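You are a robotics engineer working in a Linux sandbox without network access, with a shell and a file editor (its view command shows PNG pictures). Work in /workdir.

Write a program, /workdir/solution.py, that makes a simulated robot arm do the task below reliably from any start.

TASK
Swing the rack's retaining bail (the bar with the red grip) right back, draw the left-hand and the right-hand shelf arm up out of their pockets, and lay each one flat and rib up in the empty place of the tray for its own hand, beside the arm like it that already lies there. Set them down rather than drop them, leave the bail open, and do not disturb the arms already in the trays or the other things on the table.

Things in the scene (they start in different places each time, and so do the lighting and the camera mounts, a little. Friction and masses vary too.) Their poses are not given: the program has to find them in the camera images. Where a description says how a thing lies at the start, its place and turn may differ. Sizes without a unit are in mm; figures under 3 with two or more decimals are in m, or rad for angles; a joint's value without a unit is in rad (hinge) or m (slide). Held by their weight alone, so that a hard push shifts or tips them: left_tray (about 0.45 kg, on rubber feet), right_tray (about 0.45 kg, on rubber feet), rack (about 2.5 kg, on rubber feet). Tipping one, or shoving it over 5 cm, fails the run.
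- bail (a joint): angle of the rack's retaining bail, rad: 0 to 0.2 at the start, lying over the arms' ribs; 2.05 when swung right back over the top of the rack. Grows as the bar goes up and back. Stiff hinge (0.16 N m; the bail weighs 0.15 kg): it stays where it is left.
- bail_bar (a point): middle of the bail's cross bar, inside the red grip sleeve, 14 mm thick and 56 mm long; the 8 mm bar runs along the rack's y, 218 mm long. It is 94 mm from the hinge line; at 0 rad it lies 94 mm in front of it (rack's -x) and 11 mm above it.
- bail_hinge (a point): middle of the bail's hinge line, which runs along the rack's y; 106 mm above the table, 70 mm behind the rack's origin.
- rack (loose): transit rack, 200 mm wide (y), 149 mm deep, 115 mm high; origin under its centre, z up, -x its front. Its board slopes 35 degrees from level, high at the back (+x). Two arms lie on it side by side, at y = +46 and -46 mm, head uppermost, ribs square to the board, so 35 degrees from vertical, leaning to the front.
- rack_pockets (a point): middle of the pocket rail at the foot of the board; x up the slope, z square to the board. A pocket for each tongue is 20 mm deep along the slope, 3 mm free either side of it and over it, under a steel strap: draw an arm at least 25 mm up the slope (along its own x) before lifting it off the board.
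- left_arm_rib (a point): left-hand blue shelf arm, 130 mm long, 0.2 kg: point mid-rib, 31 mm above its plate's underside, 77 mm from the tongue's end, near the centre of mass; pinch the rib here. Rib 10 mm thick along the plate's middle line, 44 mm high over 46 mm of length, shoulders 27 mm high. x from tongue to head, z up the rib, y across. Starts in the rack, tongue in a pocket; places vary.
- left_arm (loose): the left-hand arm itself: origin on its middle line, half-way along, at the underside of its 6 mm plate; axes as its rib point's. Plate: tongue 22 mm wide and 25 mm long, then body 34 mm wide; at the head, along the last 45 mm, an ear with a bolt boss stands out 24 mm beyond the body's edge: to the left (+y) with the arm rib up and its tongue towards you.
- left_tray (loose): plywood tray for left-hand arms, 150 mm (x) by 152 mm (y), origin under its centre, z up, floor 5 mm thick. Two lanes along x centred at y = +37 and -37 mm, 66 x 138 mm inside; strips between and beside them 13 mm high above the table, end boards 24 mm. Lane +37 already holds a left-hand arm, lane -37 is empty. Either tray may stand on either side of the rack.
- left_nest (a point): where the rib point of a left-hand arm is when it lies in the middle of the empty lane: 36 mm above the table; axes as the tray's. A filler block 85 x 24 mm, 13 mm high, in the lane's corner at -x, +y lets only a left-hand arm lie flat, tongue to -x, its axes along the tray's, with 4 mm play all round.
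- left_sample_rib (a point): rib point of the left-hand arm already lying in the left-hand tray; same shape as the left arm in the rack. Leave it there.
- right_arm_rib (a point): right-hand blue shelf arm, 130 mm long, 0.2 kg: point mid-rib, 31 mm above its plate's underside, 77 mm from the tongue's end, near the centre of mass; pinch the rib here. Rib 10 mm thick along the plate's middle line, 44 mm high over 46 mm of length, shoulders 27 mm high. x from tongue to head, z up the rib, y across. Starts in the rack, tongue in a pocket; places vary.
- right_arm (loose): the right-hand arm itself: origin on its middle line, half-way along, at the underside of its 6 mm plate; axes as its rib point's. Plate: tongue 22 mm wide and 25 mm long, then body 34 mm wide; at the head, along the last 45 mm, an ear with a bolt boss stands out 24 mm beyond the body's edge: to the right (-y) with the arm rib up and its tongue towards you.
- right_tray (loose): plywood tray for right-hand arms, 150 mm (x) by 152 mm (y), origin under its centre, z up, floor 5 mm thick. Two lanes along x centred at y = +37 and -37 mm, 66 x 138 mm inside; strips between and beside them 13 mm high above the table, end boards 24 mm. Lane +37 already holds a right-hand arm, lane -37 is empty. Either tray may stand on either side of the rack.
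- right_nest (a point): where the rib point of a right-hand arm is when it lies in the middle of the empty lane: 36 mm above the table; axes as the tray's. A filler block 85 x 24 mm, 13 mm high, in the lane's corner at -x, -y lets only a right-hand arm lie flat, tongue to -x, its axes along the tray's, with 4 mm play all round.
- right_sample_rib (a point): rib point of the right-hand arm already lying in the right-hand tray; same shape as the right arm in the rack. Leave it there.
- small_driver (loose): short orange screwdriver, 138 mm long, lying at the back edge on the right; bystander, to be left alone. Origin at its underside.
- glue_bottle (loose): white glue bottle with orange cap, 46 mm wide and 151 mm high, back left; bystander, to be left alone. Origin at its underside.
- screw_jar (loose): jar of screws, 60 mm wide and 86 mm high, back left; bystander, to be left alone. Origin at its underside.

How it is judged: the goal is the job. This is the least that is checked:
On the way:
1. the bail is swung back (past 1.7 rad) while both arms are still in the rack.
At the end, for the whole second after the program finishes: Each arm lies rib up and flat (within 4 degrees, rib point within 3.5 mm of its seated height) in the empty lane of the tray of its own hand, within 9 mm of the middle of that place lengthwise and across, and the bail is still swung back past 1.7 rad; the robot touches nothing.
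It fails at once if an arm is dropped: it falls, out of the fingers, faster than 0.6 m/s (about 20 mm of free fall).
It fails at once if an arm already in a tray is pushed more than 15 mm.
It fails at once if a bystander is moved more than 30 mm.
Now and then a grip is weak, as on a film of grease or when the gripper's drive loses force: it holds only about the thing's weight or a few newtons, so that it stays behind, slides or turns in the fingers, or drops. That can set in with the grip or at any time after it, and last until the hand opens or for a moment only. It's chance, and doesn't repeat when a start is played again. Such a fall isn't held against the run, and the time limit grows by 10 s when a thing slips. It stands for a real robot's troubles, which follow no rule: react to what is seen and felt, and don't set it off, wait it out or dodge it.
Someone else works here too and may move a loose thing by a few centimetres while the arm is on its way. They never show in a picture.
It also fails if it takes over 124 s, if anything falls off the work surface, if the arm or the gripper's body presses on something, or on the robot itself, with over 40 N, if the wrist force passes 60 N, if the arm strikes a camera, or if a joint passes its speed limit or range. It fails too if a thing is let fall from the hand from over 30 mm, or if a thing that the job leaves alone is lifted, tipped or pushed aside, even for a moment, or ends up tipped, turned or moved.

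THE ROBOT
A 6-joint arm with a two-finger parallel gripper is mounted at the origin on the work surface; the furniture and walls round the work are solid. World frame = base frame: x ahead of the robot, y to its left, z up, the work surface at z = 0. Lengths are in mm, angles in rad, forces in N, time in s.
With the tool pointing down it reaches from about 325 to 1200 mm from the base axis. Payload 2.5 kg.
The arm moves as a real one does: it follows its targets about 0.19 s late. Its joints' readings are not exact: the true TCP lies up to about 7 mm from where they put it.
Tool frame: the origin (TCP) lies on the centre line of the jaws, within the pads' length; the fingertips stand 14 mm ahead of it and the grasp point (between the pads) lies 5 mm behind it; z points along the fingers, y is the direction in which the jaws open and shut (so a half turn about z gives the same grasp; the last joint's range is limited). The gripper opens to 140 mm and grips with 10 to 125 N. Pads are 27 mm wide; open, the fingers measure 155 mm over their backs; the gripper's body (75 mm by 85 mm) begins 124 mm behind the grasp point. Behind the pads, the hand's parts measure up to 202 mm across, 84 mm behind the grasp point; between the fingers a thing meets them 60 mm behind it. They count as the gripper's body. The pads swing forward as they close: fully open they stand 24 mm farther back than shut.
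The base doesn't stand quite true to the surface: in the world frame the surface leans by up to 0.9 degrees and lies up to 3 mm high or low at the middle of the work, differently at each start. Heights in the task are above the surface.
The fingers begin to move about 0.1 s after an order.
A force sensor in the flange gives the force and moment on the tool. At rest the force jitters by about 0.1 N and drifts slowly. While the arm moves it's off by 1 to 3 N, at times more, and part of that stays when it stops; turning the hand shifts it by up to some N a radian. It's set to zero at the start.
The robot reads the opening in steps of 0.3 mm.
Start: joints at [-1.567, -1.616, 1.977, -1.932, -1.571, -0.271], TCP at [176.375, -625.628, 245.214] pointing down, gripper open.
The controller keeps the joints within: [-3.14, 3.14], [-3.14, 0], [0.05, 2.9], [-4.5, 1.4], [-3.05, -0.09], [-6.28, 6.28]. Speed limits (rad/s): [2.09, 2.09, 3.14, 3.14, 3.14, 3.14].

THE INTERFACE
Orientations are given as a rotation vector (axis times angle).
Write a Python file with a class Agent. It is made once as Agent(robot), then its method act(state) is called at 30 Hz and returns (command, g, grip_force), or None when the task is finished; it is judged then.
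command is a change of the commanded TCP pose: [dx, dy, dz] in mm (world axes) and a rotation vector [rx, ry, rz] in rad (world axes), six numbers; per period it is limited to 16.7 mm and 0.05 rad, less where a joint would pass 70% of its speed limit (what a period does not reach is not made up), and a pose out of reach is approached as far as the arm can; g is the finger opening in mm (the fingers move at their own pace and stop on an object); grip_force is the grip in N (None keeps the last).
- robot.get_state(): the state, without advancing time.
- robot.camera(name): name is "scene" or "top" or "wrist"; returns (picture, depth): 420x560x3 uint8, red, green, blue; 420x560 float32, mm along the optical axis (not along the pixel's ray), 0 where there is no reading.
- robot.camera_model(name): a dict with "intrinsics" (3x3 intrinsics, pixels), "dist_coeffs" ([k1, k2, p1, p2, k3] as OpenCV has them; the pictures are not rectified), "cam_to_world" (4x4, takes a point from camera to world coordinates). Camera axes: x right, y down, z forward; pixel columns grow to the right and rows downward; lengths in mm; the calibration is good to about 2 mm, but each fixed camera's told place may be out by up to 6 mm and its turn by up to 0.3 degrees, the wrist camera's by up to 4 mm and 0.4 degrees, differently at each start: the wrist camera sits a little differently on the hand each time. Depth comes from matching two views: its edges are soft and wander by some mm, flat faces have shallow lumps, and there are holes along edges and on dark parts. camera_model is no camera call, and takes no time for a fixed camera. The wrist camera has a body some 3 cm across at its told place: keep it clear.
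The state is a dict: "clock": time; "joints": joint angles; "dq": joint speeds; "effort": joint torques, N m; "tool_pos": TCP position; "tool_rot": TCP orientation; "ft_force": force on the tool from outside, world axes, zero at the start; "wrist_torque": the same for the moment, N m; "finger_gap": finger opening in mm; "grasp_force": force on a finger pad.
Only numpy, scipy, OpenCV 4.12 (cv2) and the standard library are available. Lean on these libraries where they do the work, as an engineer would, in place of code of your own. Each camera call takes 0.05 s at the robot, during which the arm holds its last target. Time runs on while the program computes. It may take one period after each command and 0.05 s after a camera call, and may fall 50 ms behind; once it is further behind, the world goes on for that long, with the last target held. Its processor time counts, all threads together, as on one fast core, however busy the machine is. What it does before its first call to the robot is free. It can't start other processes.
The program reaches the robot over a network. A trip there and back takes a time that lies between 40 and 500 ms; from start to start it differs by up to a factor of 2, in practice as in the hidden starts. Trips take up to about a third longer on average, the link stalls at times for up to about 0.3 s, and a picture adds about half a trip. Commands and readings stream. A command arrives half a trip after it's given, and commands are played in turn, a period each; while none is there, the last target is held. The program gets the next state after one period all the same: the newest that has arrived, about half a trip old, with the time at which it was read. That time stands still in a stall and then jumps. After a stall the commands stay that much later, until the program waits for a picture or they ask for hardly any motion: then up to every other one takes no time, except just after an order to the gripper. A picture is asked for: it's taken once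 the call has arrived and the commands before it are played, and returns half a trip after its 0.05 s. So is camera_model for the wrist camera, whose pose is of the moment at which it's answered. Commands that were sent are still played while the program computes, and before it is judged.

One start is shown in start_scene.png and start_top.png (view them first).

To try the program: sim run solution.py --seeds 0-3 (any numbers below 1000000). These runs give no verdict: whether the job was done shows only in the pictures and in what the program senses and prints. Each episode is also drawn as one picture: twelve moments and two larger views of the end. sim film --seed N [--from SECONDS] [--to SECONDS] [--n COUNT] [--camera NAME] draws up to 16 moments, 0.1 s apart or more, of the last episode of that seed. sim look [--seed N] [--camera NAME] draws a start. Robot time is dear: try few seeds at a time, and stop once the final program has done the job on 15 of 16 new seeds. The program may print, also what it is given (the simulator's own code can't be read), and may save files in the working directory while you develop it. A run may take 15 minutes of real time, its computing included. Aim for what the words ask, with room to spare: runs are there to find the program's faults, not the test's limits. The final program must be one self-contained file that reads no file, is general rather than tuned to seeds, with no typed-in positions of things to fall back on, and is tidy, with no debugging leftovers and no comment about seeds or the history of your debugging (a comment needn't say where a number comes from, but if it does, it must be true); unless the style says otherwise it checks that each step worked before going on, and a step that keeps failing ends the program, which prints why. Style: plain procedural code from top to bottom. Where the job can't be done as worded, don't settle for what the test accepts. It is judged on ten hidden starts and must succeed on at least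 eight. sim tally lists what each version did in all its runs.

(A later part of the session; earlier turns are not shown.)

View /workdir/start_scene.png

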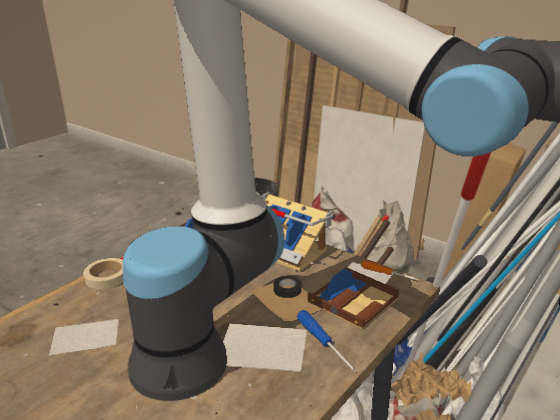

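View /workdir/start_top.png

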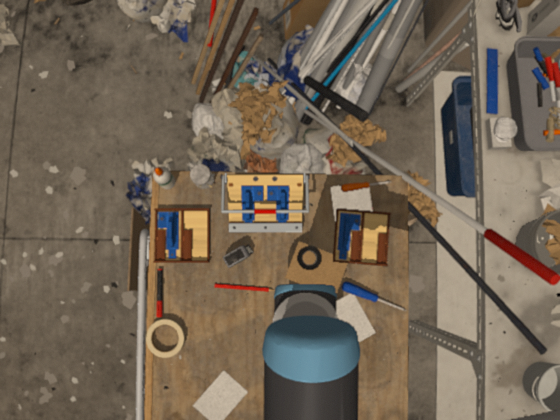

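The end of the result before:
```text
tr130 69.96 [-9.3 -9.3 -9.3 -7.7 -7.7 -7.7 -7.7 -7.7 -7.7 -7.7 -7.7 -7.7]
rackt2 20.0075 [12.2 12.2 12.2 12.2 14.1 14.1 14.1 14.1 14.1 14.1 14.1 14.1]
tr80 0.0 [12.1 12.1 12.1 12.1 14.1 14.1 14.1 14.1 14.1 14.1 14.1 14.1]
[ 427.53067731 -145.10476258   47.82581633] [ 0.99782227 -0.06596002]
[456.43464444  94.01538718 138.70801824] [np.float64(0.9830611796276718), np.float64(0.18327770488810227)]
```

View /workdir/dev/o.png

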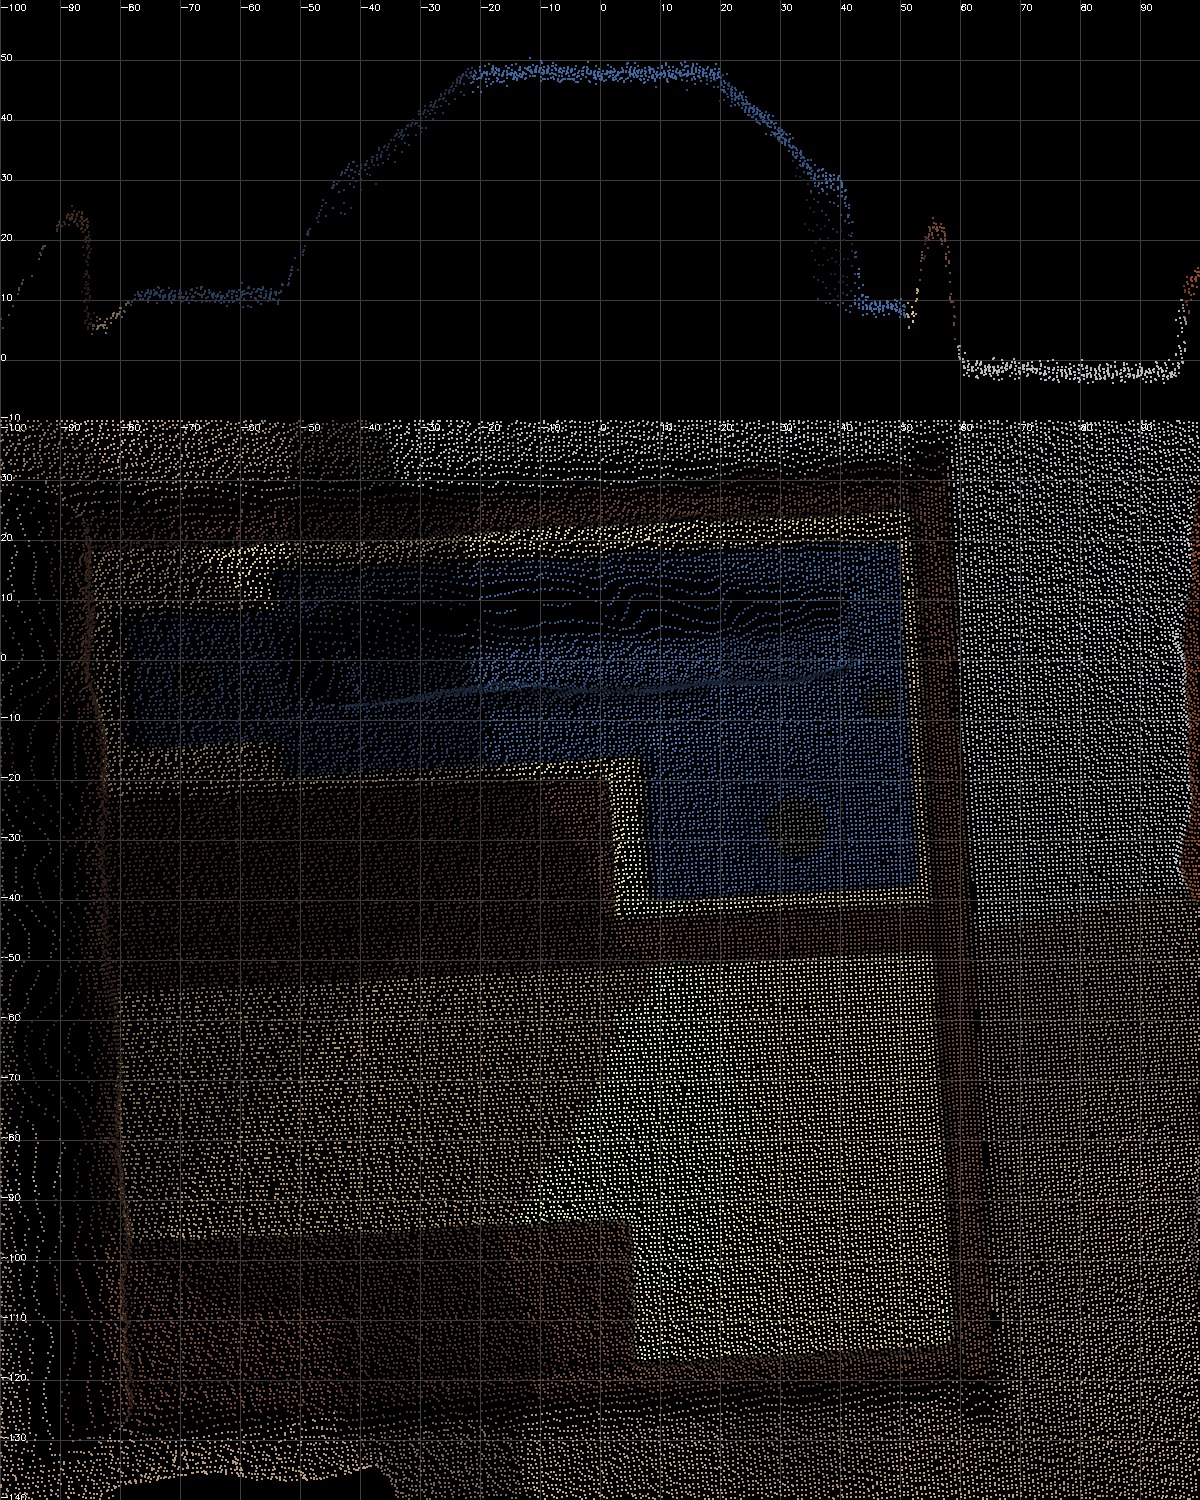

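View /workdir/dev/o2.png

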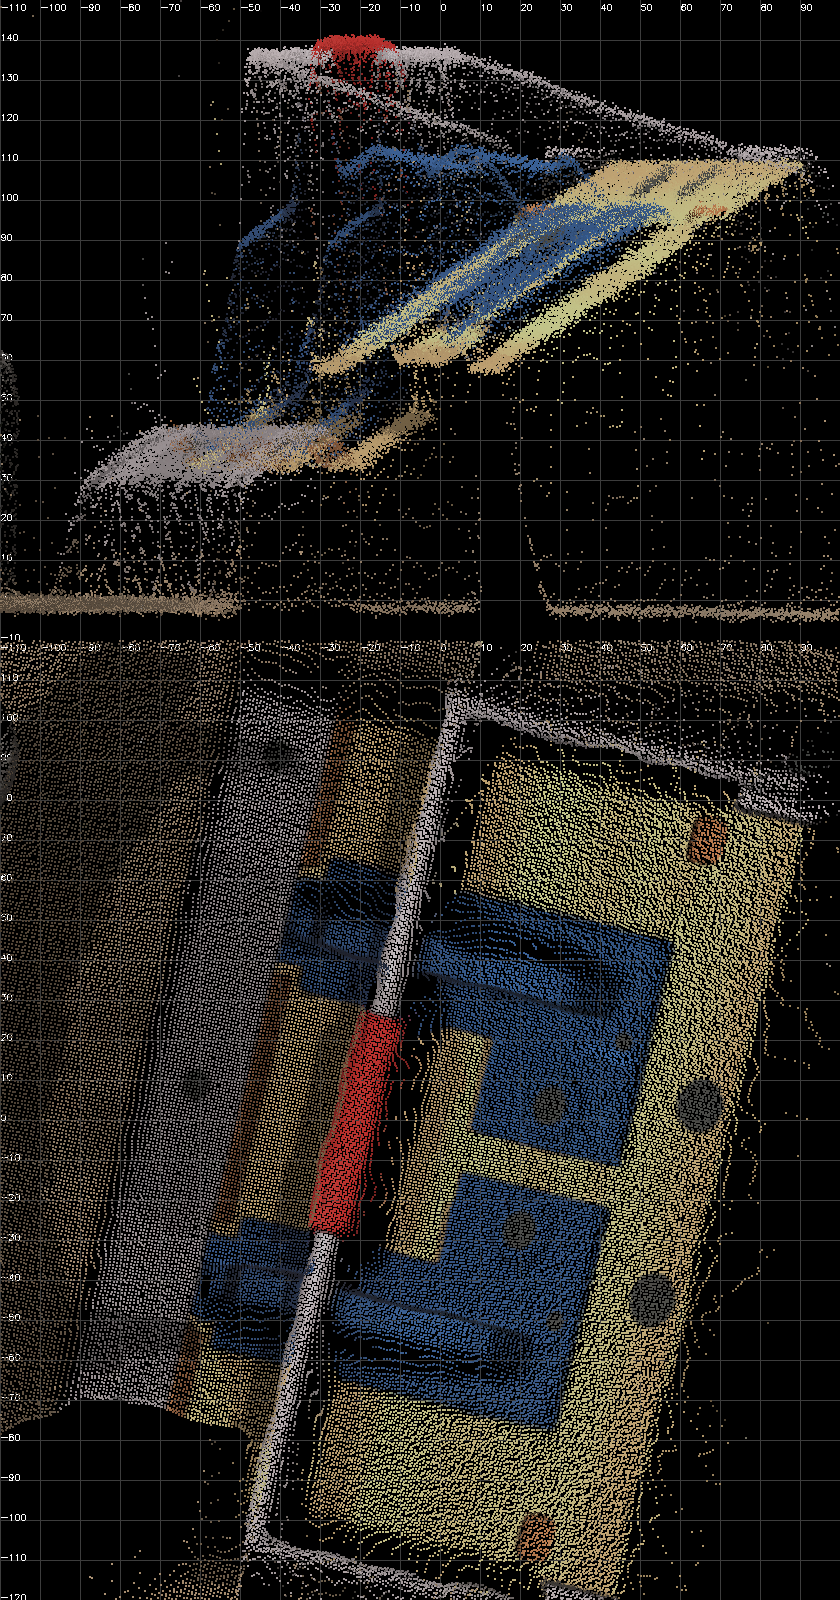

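```bash
cd /workdir; cat > solution.py <<'E'
"""Open the rack's bail, then move each shelf arm from the rack into the tray of its own hand.

The top camera gives rough places; every contact is preceded by a close look with the wrist camera.
Poses are 4x4 matrices, lengths are in mm. The steps are generators that yield one command per
control period, so the job reads from top to bottom in `job`.
"""
from types import SimpleNamespace

import cv2
import numpy as np
from scipy.spatial.transform import Rotation

RATE = 30
LEFT, RIGHT = 1, -1                 # the side (sign of y) on which an arm has its ear
NAME = {LEFT: "left-hand", RIGHT: "right-hand"}
TRIES = 4

# Gripper, in the tool frame.
PAD_HALF_WIDTH = 13.5
OPEN_TIP_Z = 14.0 - 24.0
GRASP_Z = -5.0
FULLY_OPEN, AJAR = 140.0, 40.0
LIGHT_GRIP, FIRM_GRIP = 12.0, 40.0

# Rack. Its frame here is the middle of the hinge line, with the rack's axes.
BOARD_SLOPE = np.radians(35)
HINGE_HEIGHT, HINGE_OVER_BOARD = 106.0, 0.0
BAIL_RADIUS, BAIL_PHASE, SLEEVE_RADIUS = 94.0, np.arcsin(11 / 94), 7.0
BAIL_GOAL, BAIL_OPEN = 2.03, 1.9
DRAW = 32.0

# Shelf arm. Its frame here is the rib point.
PLATE_TOP, PLATE_BOTTOM, RIB_TOP, RIB_THICKNESS = -25.0, -31.0, 13.0, 10.0
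ARM_OUTLINE = np.array([(-77, -11), (-52, -11), (-52, -17), (53, -17), (53, 41), (8, 41),
                        (8, 17), (-52, 17), (-52, 11), (-77, 11)], float)
MAX_LEAN = np.radians(13)           # hand against rib; keeps the elbow from folding up at the rack

# Tray.
FLOOR_TOP, STRIP_TOP, END_TOP, LANE_Y = 5.0, 13.0, 24.0, 37.0
LANE_OUTLINE = np.array([(-69, -33), (69, -33), (69, 33), (16, 33), (16, 9), (-69, 9)], float)

# Travel.
CROSSING_HEIGHT, CROSSING_RADIUS = 570.0, 410.0     # over and inside the things beside the table
CARRY_HEIGHT = 160.0                # of the rib point: the plate clears the rack
MAP_STEP = 2.0


class Failure(Exception):
    """A step that could not be made to work."""


# ---------------------------------------------------------------- geometry

def shift(x=0.0, y=0.0, z=0.0):
    pose = np.eye(4)
    pose[:3, 3] = x, y, z
    return pose


def turn(x=0.0, y=0.0, z=0.0):
    pose = np.eye(4)
    pose[:3, :3] = Rotation.from_rotvec([x, y, z]).as_matrix()
    return pose


def unit(v):
    return v / np.linalg.norm(v, axis=-1, keepdims=True)


def frame(origin, x_hint, z_axis):
    y_axis = unit(np.cross(z_axis, x_hint))
    pose = shift(*origin)
    pose[:3, :3] = np.column_stack([np.cross(y_axis, z_axis), y_axis, z_axis])
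    return pose


def apply(pose, points):
    return points @ pose[:3, :3].T + pose[:3, 3]


def between(a, b):
    """Translation and rotation vector, in world axes, that take pose a to pose b."""
    return b[:3, 3] - a[:3, 3], Rotation.from_matrix(b[:3, :3] @ a[:3, :3].T).as_rotvec()


def moved(pose, translation, rotation):
    """The pose turned about its own origin and translated, in world axes."""
    result = turn(*rotation) @ pose
    result[:3, 3] = pose[:3, 3] + translation
    return result


def close_to(a, b, mm, degrees):
    translation, rotation = between(a, b)
    return np.linalg.norm(translation) < mm and np.linalg.norm(rotation) < np.radians(degrees)


def tilt(pose):
    return np.arccos(np.clip(pose[2, 2], -1, 1))


def level(pose):
    return frame(pose[:3, 3], pose[:3, 0], [0.0, 0.0, 1.0])


def fit_plane(points, tolerance, slopes):
    """Largest plane whose slope lies in `slopes`: (point, upward normal, inlier mask) or None."""
    if len(points) < 30:
        return None
    rng = np.random.default_rng(0)
    a, b, c = points[rng.integers(len(points), size=(3, 300))]
    normals = unit(np.cross(b - a, c - a) + 1e-9)
    slope = np.arccos(np.clip(abs(normals[:, 2]), 0, 1))
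    voters = points[::len(points) // 1000 + 1]
    votes = (abs(voters @ normals.T - np.sum(a * normals, 1)) < tolerance).sum(0)
    votes[(slope < slopes[0]) | (slope > slopes[1])] = 0
    if votes.max() < 20:
        return None
    centre, normal = a[votes.argmax()], normals[votes.argmax()]
    for _ in range(3):
        inliers = abs((points - centre) @ normal) < tolerance
        centre = points[inliers].mean(0)
        normal = np.linalg.eigh(np.cov(points[inliers].T))[1][:, 0]
    return centre, normal * np.sign(normal[2]), inliers


# ---------------------------------------------------------------- models of the arm and the tray

def grid(half_x, half_y, step=MAP_STEP):
    """Points of the plane z = 0 as an image: columns along x, rows along y."""
    x, y = np.meshgrid(np.arange(-half_x, half_x + 0.1, step), np.arange(-half_y, half_y + 0.1, step))
    return np.dstack([x, y, np.zeros_like(x)])


def depth_inside(outline, points):
    """Distance of each point from the outline, positive inside it."""
    contour = outline.astype(np.float32)
    distances = [cv2.pointPolygonTest(contour, (p[0], p[1]), True) for p in points.reshape(-1, 3)]
    return np.reshape(distances, points.shape[:-1])


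def edge_samples(outline, outward):
    """Points along an outline, short of its corners, and their normals out of (1) or into (-1) it."""
    side = outward * np.sign(cv2.contourArea(outline.astype(np.float32), True))
    points, normals = [], []
    for a, b in zip(outline, np.roll(outline, -1, 0)):
        along = unit(b - a)
        for distance in np.arange(4, np.linalg.norm(b - a) - 3.9, 3):
            points.append([*(a + distance * along), 0])
            normals.append([side * along[1], -side * along[0], 0])
    return np.array(points), np.array(normals)


def nest(hand, lane=-LANE_Y):
    """Pose, in its tray, of an arm in the middle of a lane."""
    return shift(12, lane - 12 * hand, FLOOR_TOP - PLATE_BOTTOM)


def arm_model(hand):
    outline = ARM_OUTLINE * [1, hand]
    cells = grid(90, 90)
    inside = depth_inside(outline, cells)
    x, y = cells[..., 0], cells[..., 1] * hand
    by_rib = (abs(y) < 9) & (abs(x) < 48)
    by_boss = np.hypot(x - 33, y - 29) < 10
    rib_top = (abs(y) < 1) & (abs(x) < 19)
    faces = np.vstack([cells[(inside > 2.5) & ~by_rib & ~by_boss] + [0, 0, PLATE_TOP],
                       cells[rib_top] + [0, 0, RIB_TOP]])
    edges, normals = edge_samples(outline, 1)
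    template = np.select([inside >= 0, inside > -8], [1, -1])
    return SimpleNamespace(faces=faces, edges=edges, normals=normals, bottom=PLATE_BOTTOM,
                           tops=np.full(len(edges), PLATE_TOP), template=template.astype(np.float32))


def tray_model(hand):
    lanes = [LANE_OUTLINE * [1, hand] + [0, y] for y in (-LANE_Y, LANE_Y)]
    cells = grid(110, 110)
    in_empty, in_full = [depth_inside(lane, cells) for lane in lanes]
    in_lane = np.maximum(in_empty, in_full)
    in_tray = depth_inside(np.array([(-75, -76), (75, -76), (75, 76), (-75, 76)]), cells)
    in_sample = depth_inside(ARM_OUTLINE * [1, hand] + nest(hand, LANE_Y)[:2, 3], cells)
    coarse = np.zeros(in_lane.shape, bool)
    coarse[::2, ::2] = True
    faces = np.vstack([cells[coarse & (in_empty > 5)] + [0, 0, FLOOR_TOP],
                       cells[coarse & (in_lane < -5) & (in_tray > 11)] + [0, 0, STRIP_TOP],
                       cells[coarse & (in_tray < -8) & (in_tray > -16)]])
    edges, normals = np.concatenate([edge_samples(lane, -1) for lane in lanes], axis=1)
    wood = np.select([in_lane > 0, in_tray >= 0, in_tray > -6], [-1, 1, -1])
    return SimpleNamespace(faces=faces, edges=edges, normals=normals, bottom=FLOOR_TOP,
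                           tops=np.where(abs(edges[:, 0]) > 68, END_TOP, STRIP_TOP),
                           template=np.dstack([wood, in_sample > 0]).astype(np.float32))


ARMS = {hand: arm_model(hand) for hand in NAME}
TRAYS = {hand: tray_model(hand) for hand in NAME}


# ---------------------------------------------------------------- vision

def camera_lens(model):
    """A camera's intrinsics, and its pixels' rays scaled to unit depth."""
    pixels = np.dstack(np.meshgrid(np.arange(560.0), np.arange(420.0)))
    rays = cv2.undistortPoints(pixels.reshape(-1, 1, 2), model["intrinsics"], model["dist_coeffs"])
    return SimpleNamespace(matrix=model["intrinsics"], distortion=model["dist_coeffs"],
                           rays=np.dstack([rays.reshape(420, 560, 2), np.ones((420, 560))]))


def make_view(picture, depth, lens, pose):
    """A picture as world points (NaN without depth) and colour masks."""
    points = apply(pose, lens.rays * np.where(depth > 0, depth, np.nan)[..., None])
    hue, saturation, value = cv2.split(cv2.cvtColor(picture, cv2.COLOR_RGB2HSV))
    red, green, blue = cv2.split(picture.astype(np.float32) + 1)
    return SimpleNamespace(
        lens=lens, pose=pose, points=points, dark=value < 40,
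        blue=(hue > 95) & (hue < 122) & (saturation > 95) & (blue - red > 12),
        red=((hue < 5) | (hue > 172)) & (red > 2.2 * green) & (value > 50),
        brown=(green < 0.7 * red) & (blue < green) & (red > 20))


def sample(view, image, points, smooth=False):
    """Values of an image of this view where the world points show in it; NaN outside the picture."""
    local = apply(np.linalg.inv(view.pose), points).reshape(-1, 3)
    xy = local[:, :2] / np.maximum(local[:, 2:], 1)
    radius2 = np.minimum(np.sum(xy ** 2, 1, keepdims=True), 1)
    k1, k2, _, _, k3 = view.lens.distortion
    xy *= 1 + radius2 * (k1 + radius2 * (k2 + radius2 * k3))
    pixels = xy * np.diag(view.lens.matrix)[:2] + view.lens.matrix[:2, 2]
    pixels = pixels.astype(np.float32).reshape(len(points), -1, 2)
    values = cv2.remap(np.asarray(image, np.float32), pixels, None,
                       cv2.INTER_LINEAR if smooth else cv2.INTER_NEAREST, borderValue=[np.nan] * 4)
    return values.reshape(points.shape[:-1] + image.shape[2:])


def match_template(plan, template, angles):
    """Best (score, pose) of a template in a plan, both drawn on `grid`s; the pose is in the plan's frame."""
    size = len(template)
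    middle = (np.array(plan.shape[1::-1]) - size) / 2
    best = (-np.inf, None)
    for angle in angles:
        spin = cv2.getRotationMatrix2D((size // 2, size // 2), -np.degrees(angle), 1)
        scores = cv2.matchTemplate(plan, cv2.warpAffine(template, spin, (size, size)), cv2.TM_CCORR)
        _, score, _, place = cv2.minMaxLoc(scores)
        if score > best[0]:
            best = score, shift(*(place - middle) * MAP_STEP) @ turn(z=angle)
    return best[0] / abs(template).sum(), best[1]


def refine(view, model, pose, solid, surface):
    """Fit a model's level faces to the depth within `surface` and its edges to the rim of `solid`.

    Returns the pose, the share of the model's edges that are in sight, and the share of those that fit.
    """
    solid = solid.astype(np.float32)
    cloud = np.where(surface[..., None], view.points, np.nan).astype(np.float32)
    all_points = view.points.astype(np.float32)
    eye = view.pose[:3, 3]
    for reach in (7, 7, 5, 5, 3, 3, 2.5, 2.5):
        origin, up = pose[:3, 3], pose[:3, 2]
        faces = apply(pose, model.faces)
        face_error = (sample(view, cloud, faces) - faces) @ up
        face_ok = abs(face_error) < reach

        # Where a side wall faces the camera the solid's rim is the wall's foot, otherwise its top.
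        normals = model.normals @ pose[:3, :3].T
        facing = np.sum((eye - apply(pose, model.edges)) * normals, 1) > 0
        edges = apply(pose, model.edges) + np.outer(np.where(facing, model.bottom, model.tops), up)
        probes = edges[:, None] + np.linspace(-reach, reach, 21)[:, None] * normals[:, None]
        heights = (sample(view, all_points, probes) - origin) @ up
        in_sight = np.sum(heights < model.tops[:, None] + 2 + reach, 1) > 18
        profile = sample(view, solid, probes, smooth=True)
        edge_ok = in_sight & (profile[:, 0] > 0.5) & (profile[:, -1] < 0.5)
        across = unit(np.cross(np.cross(up, normals), edges - eye))
        edge_error = (np.trapezoid(profile, axis=1) / 10 - 1) * reach * np.sum(across * normals, 1)
        if edge_ok.sum() < 10 or face_ok.sum() < 20:
            return pose, 0.0, 0.0

        where = np.vstack([faces[face_ok], edges[edge_ok]]) - origin
        along = np.vstack([np.tile(up, (face_ok.sum(), 1)), across[edge_ok]])
        error = np.r_[face_error[face_ok], edge_error[edge_ok]]
        rows = np.c_[along, np.cross(where, along) / 50]
        weights = 1 / (1 + (3 * error / reach) ** 2)
        change = np.linalg.solve(rows.T * weights @ rows + 0.05 * np.eye(6), rows.T @ (weights * error))
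        pose = moved(pose, change[:3], change[3:] / 50)
    return pose, in_sight.mean(), np.sum(edge_ok & (abs(edge_error) < 1.2)) / in_sight.sum()


def track_arm(view, hand, guess):
    """Pose of the arm that lies within some mm of the guess, or None."""
    pose, in_sight, fitting = refine(view, ARMS[hand], guess, view.blue, view.blue)
    return pose if in_sight > 0.2 and fitting > 0.8 else None


def find_arms(view, hand, near, radius):
    """Poses of all arms of this hand that show their rib side within `radius` of a point."""
    mask = view.blue & (np.linalg.norm(view.points - near, axis=2) < radius)
    points, cells, found = view.points[mask], grid(160, 160), []
    for _ in range(4):
        plane = fit_plane(points, 1.5, (0, 1.2))
        if plane is None or plane[2].sum() < 300:
            break
        centre, normal, inliers = plane
        plate = frame(centre, [1.0, 0, 0], normal)
        places = apply(plate, cells)
        heights = (sample(view, view.points, places) - centre) @ normal
        is_blue = sample(view, view.blue, places) > 0
        plan = np.select([is_blue & (heights > -6), heights < 6], [1, -1]).astype(np.float32)
        for _ in range(2):
            score, place = match_template(plan, ARMS[hand].template, np.radians(np.arange(0, 360, 5)))
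            pose = track_arm(view, hand, plate @ place @ shift(z=-PLATE_TOP)) if score > 0.25 else None
            if pose is not None and not any(close_to(pose, other, 10, 10) for other in found):
                found.append(pose)
            plan[np.all(abs(apply(np.linalg.inv(place), cells)) < [75, 20, 1], axis=2)] = 0
        points = points[~inliers]
    return [pose for pose in found if np.linalg.norm(pose[:3, 3] - near) < radius]


def match_tray(view, hand, near, half_size, angles):
    """Rough pose of this hand's tray about the level pose `near`, from its brown strips and its sample."""
    places = apply(near @ shift(z=STRIP_TOP), grid(*half_size))
    heights = sample(view, view.points, places)[..., 2] - near[2, 3]
    brown, blue = sample(view, view.brown, places) > 0, sample(view, view.blue, places) > 0
    plan = np.dstack([2.0 * brown - 1, 2.0 * blue - 1]) * (abs(heights - 10) < 22)[..., None]
    score, place = match_template(plan.astype(np.float32), TRAYS[hand].template, angles)
    return near @ place if score > 0.2 else None


def find_tray(view, hand, guess):
    """Exact pose of a tray that stands within some cm of the guess, or None."""
    rough = match_tray(view, hand, level(guess), (200, 200), np.radians(np.arange(-30, 31, 2)))
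    if rough is None:
        return None
    pose, in_sight, fitting = refine(view, TRAYS[hand], rough, view.brown, ~view.blue)
    return pose if in_sight > 0.15 and fitting > 0.7 else None


def find_rack(view, tolerance):
    """The hinge's pose and the bail's angle, from the table, the board and the red sleeve; or None."""
    heights = view.points[..., 2]
    arms = view.points[view.blue & (heights > 55) & (heights < 125)]
    if len(arms) < 50:
        return None
    distance = np.linalg.norm(view.points[..., :2] - np.median(arms, 0)[:2], axis=2)
    table = fit_plane(view.points[(distance < 300) & (abs(heights) < 20)], tolerance, (0, 0.05))
    board = fit_plane(view.points[(distance < 110) & (heights > 45) & (heights < 125) & ~view.blue],
                      tolerance, (BOARD_SLOPE - 0.08, BOARD_SLOPE + 0.08))
    red = view.red & (distance < 180) & (heights > 100) & (heights < 225)
    count, labels, stats, _ = cv2.connectedComponentsWithStats(red.astype(np.uint8))
    if table is None or board is None or count < 2:
        return None

    eye = view.pose[:3, 3]
    rays = view.points[labels == 1 + stats[1:, cv2.CC_STAT_AREA].argmax()] - eye
    ray = unit(unit(rays).mean(0))
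    bar = eye + ray * (np.median(rays @ ray) + 0.8 * SLEEVE_RADIUS)

    up, normal = table[1], board[1]
    axis = unit(np.cross(normal, up))
    origin = np.linalg.solve([up, normal, axis],
                             [up @ table[0] + HINGE_HEIGHT, normal @ board[0] + HINGE_OVER_BOARD, axis @ bar])
    hinge = frame(origin, np.cross(axis, up), up)
    x, _, z = apply(np.linalg.inv(hinge), bar)
    if abs(np.hypot(x, z) - BAIL_RADIUS) > 6 * tolerance:
        return None
    return SimpleNamespace(hinge=hinge, angle=np.arctan2(z, -x) - BAIL_PHASE, radius=np.hypot(x, z))


def mount_error(view, tool, gap):
    """Where the wrist camera shows the fully open pads, less where they are, in the tool frame."""
    x, y, z = apply(np.linalg.inv(tool), view.points[view.dark]).T
    on_pads = (z > -60) & (z < -25) & (abs(abs(y) - gap / 2) < 15)
    inner_faces = [on_pads & (abs(x) < 6) & (y * side > 0) for side in (1, -1)]
    if min(face.sum() for face in inner_faces) < 50:
        return None
    dy = np.mean([np.median(y[face]) for face in inner_faces])
    dx = np.median(x[on_pads & (abs(y - dy - gap / 2 - 4.5) < 2) & (x > 6)]) - PAD_HALF_WIDTH

    # Follow each pad's side to its tip. A dark background can only lengthen a pad: take the shorter.
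    along = np.arange(-25, 10, 0.25)
    tips = []
    for side in (1, -1):
        line = np.array([(PAD_HALF_WIDTH + dx, dy + side * (gap / 2 + 3), height) for height in along])
        tips.append(along[0] + 0.25 * sample(view, view.dark, apply(tool, line), smooth=True).sum())
    error = np.array([dx, dy, min(tips) - OPEN_TIP_Z])
    return error if np.linalg.norm(error) < 10 else None
E
cat > dev/t1.py <<'E'
import sys,glob,pickle,time; sys.path.insert(0,'/workdir')
t=time.time()
from solution import *
import solution as S
print('import',time.time()-t)
np.set_printoptions(precision=2,suppress=True,linewidth=150)
def fmt(p): return None if p is None else (p[:3,3].round(1),Rotation.from_matrix(p[:3,:3]).as_euler('ZYX',True).round(2))
r0=S.refine
def rf(*a):
    o=r0(*a); print('      refine',fmt(o[0]),round(o[1],2),round(o[2],2)); return o
S.refine=rf
m0=S.match_template
def mt(*a):
    o=m0(*a); print('      match',round(float(o[0]),2)); return o
S.match_template=mt
shots,log=pickle.load(open(sorted(glob.glob('/workdir/dev/d1_*'))[-1],'rb'))
trays={}
for n,(im,dep),m,st in shots:
    t=time.time(); v=make_view(im,dep,camera_lens(m),m['cam_to_world']); print(n,time.time()-t)
    tool=shift(*st['tool_pos'])@turn(*st['tool_rot'])
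    if n!='top' and st['finger_gap']>130: print(' mount',mount_error(v,tool,st['finger_gap']))
    if n=='top' or n[0]=='r':
        t=time.time(); r=find_rack(v,4 if n=='top' else 1.5); print(' rack',r and (fmt(r.hinge),r.angle,r.radius),time.time()-t)
    if n=='top':
        for h in NAME:
            t=time.time(); trays[h]=match_tray(v,h,level(r.hinge)@shift(-120,0,-106),(250,460),np.radians(np.arange(0,360,6))); print(' tray',h,fmt(trays[h]),time.time()-t)
    else:
        for h in NAME:
            if n[0]=='t' and abs(trays[h][1,3]-tool[1,3])<100:
                t=time.time(); T=find_tray(v,h,trays[h]); print(' tray',h,fmt(T),fmt(T@nest(h,37)),time.time()-t)
            t=time.time(); print(' arms',h,[fmt(p) for p in find_arms(v,h,np.r_[tool[:2,3],60],150)],time.time()-t)
E
OMP_NUM_THREADS=1 python3 dev/t1.py
```

```text
import 0.9910030364990234
top 0.09137582778930664
 rack ((array([532.7,  90.2, 106.9]), array([-2.53,  0.71,  0.07])), np.float64(0.05545804759338106), np.float64(83.02688733094544)) 0.06582164764404297
      match 0.69
 tray 1 (array([413.3, 333.7,   0.9]), array([-2.53,  0.  ,  0.  ])) 0.7601895332336426
      match 0.72
 tray -1 (array([ 404.1, -190.4,    0.9]), array([-2.53,  0.  ,  0.  ])) 0.7530984878540039
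tr130 0.051981449127197266
 mount [ 2.36 -0.59 -1.14]
      match 0.57
      refine (array([ 427.2, -144.9,   34.9]), array([-0.84,  0.85,  0.53])) 0.86 0.58
      match 0.2
      match 0.27
      refine (array([ 285.3, -111. ,   49.4]), array([84.84, -5.78, 29.72])) 0.68 0.35
      match 0.21
      match 0.25
      match 0.15
      match 0.56
      refine (array([ 431. , -111.1,   30.2]), array([179.52,  -0.42,  66.52])) 0.98 0.35
      match 0.38
      refine (array([ 397.4, -124.4,   46.7]), array([-21.3 , -34.72, -41.91])) 0.85 0.16
 arms 1 [] 1.0696465969085693
      match 0.74
      refine (array([ 411.4, -192.2,   -1.1]), array([-0.77,  0.75,  0.36])) 0.97 0.65
Traceback (most recent call last):
  File "/workdir/dev/t1.py", line 30, in <module>
    t=time.time(); T=find_tray(v,h,trays[h]); print(' tray',h,fmt(T),fmt(T@nest(h,37)),time.time()-t)
                                                                         ~^~~~~~~~~~~
ValueError: matmul: Input operand 0 does not have enough dimensions (has 0, gufunc core with signature (n?,k),(k,m?)->(n?,m?) requires 1)
```

```bash
cd /workdir; python3 - <<'E'
s=open('dev/t1.py').read()
s=s.replace("fmt(T@nest(h,37))","T is not None and fmt(T@nest(h,37))")
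s=s.replace("def rf(*a):\n    o=r0(*a);","""IM=[]
def rf(*a):
    o=r0(*a)
    if o[2]>0.55:
        v,mod=a[:2]; P=np.vstack([apply(o[0],mod.edges+np.outer(mod.tops,[0,0,1])),apply(o[0],mod.edges+[0,0,mod.bottom])])
        L=apply(np.linalg.inv(v.pose),P); uv=cv2.projectPoints(L,np.zeros(3),np.zeros(3),v.lens.matrix,v.lens.distortion)[0][:,0]
        c=np.clip(uv.mean(0).astype(int),100,[460,320]); b=cv2.resize(im[c[1]-100:c[1]+100,c[0]-100:c[0]+100,::-1],None,fx=3,fy=3,interpolation=0)
        mk=cv2.resize(a[3][c[1]-100:c[1]+100,c[0]-100:c[0]+100].astype(np.uint8),None,fx=3,fy=3,interpolation=0)
        cv2.drawContours(b,cv2.findContours(mk,1,1)[0],-1,(255,255,255),1)
        for i,p in enumerate(uv): cv2.circle(b,tuple(((p-c+100.5)*3).astype(int)),1,(0,0,255) if i<len(uv)/2 else (0,255,0),-1)
        IM.append(b)
    """)
s+="\nIM+=[IM[0]*0]*6\ncv2.imwrite('/workdir/dev/o.png',np.vstack([np.hstack(IM[i:i+3]) for i in (0,3)]))\n"
s=s.replace("\n     print('      refine","\n    print('      refine")
open('dev/t1.py','w').write(s)
E
OMP_NUM_THREADS=1 python3 dev/t1.py | grep -v match | awk '!/refine/ || $NF>0.5'
```

View /workdir/dev/o.png

```text
import 0.47135162353515625
top 0.06571078300476074
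 rack ((array([532.7,  90.2, 106.9]), array([-2.53,  0.71,  0.07])), np.float64(0.05545804759338106), np.float64(83.02688733094544)) 0.03378009796142578
 tray 1 (array([413.3, 333.7,   0.9]), array([-2.53,  0.  ,  0.  ])) 0.543687105178833
 tray -1 (array([ 404.1, -190.4,    0.9]), array([-2.53,  0.  ,  0.  ])) 0.5659646987915039
tr130 0.04170370101928711
 mount [ 2.36 -0.59 -1.14]
      refine (array([ 427.2, -144.9,   34.9]), array([-0.84,  0.85,  0.53])) 0.86 0.58
 arms 1 [] 0.7875580787658691
      refine (array([ 411.4, -192.2,   -1.1]), array([-0.77,  0.75,  0.36])) 0.97 0.65
 tray -1 None False 0.1583847999572754
      refine (array([ 426.7, -144.9,   35. ]), array([-0.94,  0.79,  0.29])) 0.85 0.95
      refine (array([ 426.7, -144.9,   35. ]), array([-0.94,  0.79,  0.28])) 0.85 0.95
 arms -1 [(array([ 426.7, -144.9,   35. ]), array([-0.94,  0.79,  0.29]))] 0.814293384552002
tr80 0.03754854202270508
 arms 1 [] 0.8049983978271484
      refine (array([ 411.7, -192.8,   -0.8]), array([-0.6 ,  0.77,  0.46])) 0.53 0.79
 tray -1 (array([ 411.7, -192.8,   -0.8]), array([-0.6 ,  0.77,  0.46])) (array([ 424.7, -144.3,   35.4]), array([-0.6 ,  0.77,  0.46])) 0.1422877311706543
      refine (array([ 427.4, -143.9,   35.1]), array([-1.01,  0.87, -0.08])) 0.4 0.86
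 arms -1 [(array([ 427.4, -143.9,   35.1]), array([-1.01,  0.87, -0.08]))] 0.8035790920257568
tr230 0.04151773452758789
 arms 1 [] 0.8309073448181152
      refine (array([ 411.5, -192.4,   -0.8]), array([-0.59,  0.92,  0.39])) 0.84 0.58
 tray -1 None False 0.14939498901367188
      refine (array([ 427.1, -144.6,   35.2]), array([-0.81,  0.96,  0.26])) 0.8 0.9
      refine (array([ 427.1, -144.6,   35.2]), array([-0.81,  0.96,  0.26])) 0.8 0.9
      refine (array([ 427.1, -144.6,   35.2]), array([-0.81,  0.96,  0.26])) 0.8 0.9
      refine (array([ 427.1, -144.6,   35.2]), array([-0.81,  0.96,  0.26])) 0.8 0.9
      refine (array([ 424.3, -163.5,   38.1]), array([-1.29, -3.28, 39.14])) 0.73 0.93
 arms -1 [(array([ 427.1, -144.6,   35.2]), array([-0.81,  0.96,  0.26])), (array([ 424.3, -163.5,   38.1]), array([-1.29, -3.28, 39.14]))] 0.9432601928710938
rack230 0.0382688045501709
 mount [ 2.28 -0.43 -0.87]
 rack ((array([536.3,  88.7, 102.3]), array([-3.03,  0.97, -0.09])), np.float64(0.22623684168845243), np.float64(85.83603970543095)) 0.0529482364654541
      refine (array([459.2,  46.9,  89.2]), array([ -2.87, -34.03,  -0.27])) 0.76 0.9
      refine (array([492.4, 100.4, 109.7]), array([ 86.81,   0.2 , -33.18])) 0.89 0.51
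      refine (array([459.2,  46.9,  89.2]), array([ -2.87, -34.04,  -0.29])) 0.76 0.9
 arms 1 [(array([459.2,  46.9,  89.2]), array([ -2.87, -34.03,  -0.27]))] 0.8115949630737305
      refine (array([464.6, 139.2,  89.1]), array([ -3.48, -34.26,  -0.42])) 0.73 0.87
      refine (array([491.3,  82. , 109.6]), array([-93.3 ,   0.16,  33.08])) 0.88 0.51
      refine (array([464.6, 139.2,  89.1]), array([ -3.48, -34.24,  -0.42])) 0.73 0.87
 arms -1 [(array([464.6, 139.2,  89.1]), array([ -3.48, -34.26,  -0.42]))] 0.9223005771636963
rackt 0.04524350166320801
 mount [ 2.43 -0.59 -1.41]
 rack ((array([537.3,  89.1, 102.6]), array([-3.09,  0.95, -0.03])), np.float64(0.2279078935040172), np.float64(86.00537780370928)) 0.05818939208984375
      refine (array([460.5,  47.4,  90.1]), array([ -3.31, -33.89,  -0.45])) 0.74 0.9
      refine (array([460.5,  47.4,  90.1]), array([ -3.29, -33.91,  -0.48])) 0.74 0.9
 arms 1 [(array([460.5,  47.4,  90.1]), array([ -3.31, -33.89,  -0.45]))] 0.9979021549224854
      refine (array([465.7, 138.7,  89.8]), array([ -3.07, -34.11,  -0.15])) 0.72 0.92
      refine (array([465.7, 138.7,  89.8]), array([ -3.07, -34.1 ,  -0.15])) 0.72 0.92
 arms -1 [(array([465.7, 138.7,  89.8]), array([ -3.07, -34.11,  -0.15]))] 0.9266583919525146
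rackt2 0.03425931930541992
 rack ((array([537.6,  93.3, 102.8]), array([-3.21,  0.94, -0.01])), np.float64(0.22648594808579453), np.float64(85.92738066503156)) 0.06508064270019531
      refine (array([460.4,  47.6,  90.1]), array([ -4.03, -34.07,   0.01])) 0.56 0.97
      refine (array([460.4,  47.6,  90.1]), array([ -4.03, -34.07,   0.01])) 0.56 0.97
 arms 1 [(array([460.4,  47.6,  90.1]), array([ -4.03, -34.07,   0.01]))] 0.8139517307281494
      refine (array([465.8, 139.1,  90.3]), array([ -3.83, -34.23,   1.  ])) 0.58 0.75
      refine (array([492.2,  81.9, 110.3]), array([-93.36,   0.2 ,  34.22])) 0.81 0.54
      refine (array([465.8, 139.1,  90.3]), array([ -3.83, -34.23,   1.  ])) 0.58 0.75
      refine (array([492.2,  81.9, 110.3]), array([-93.36,   0.2 ,  34.18])) 0.8 0.53
 arms -1 [] 1.077521800994873
tl130 0.056841373443603516
 mount [ 2.14 -0.53  1.28]
      refine (array([420.2, 330. ,  -3.1]), array([-5.65,  0.97, -0.47])) 0.97 0.68
 tray 1 None False 0.19828534126281738
      refine (array([436.3, 356. ,  32.9]), array([-5.29,  0.87, -0.24])) 0.96 1.0
      refine (array([436.3, 356. ,  32.9]), array([-5.29,  0.87, -0.24])) 0.96 1.0
      refine (array([432.3, 328. ,  30.7]), array([-6.8 , -1.55, 56.97])) 0.86 0.61
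 arms 1 [(array([436.3, 356. ,  32.9]), array([-5.29,  0.87, -0.24]))] 0.8533546924591064
      refine (array([437.1, 355.6,  32.9]), array([-5.24,  0.99,  0.22])) 0.83 0.6
 arms -1 [] 0.816286563873291
```

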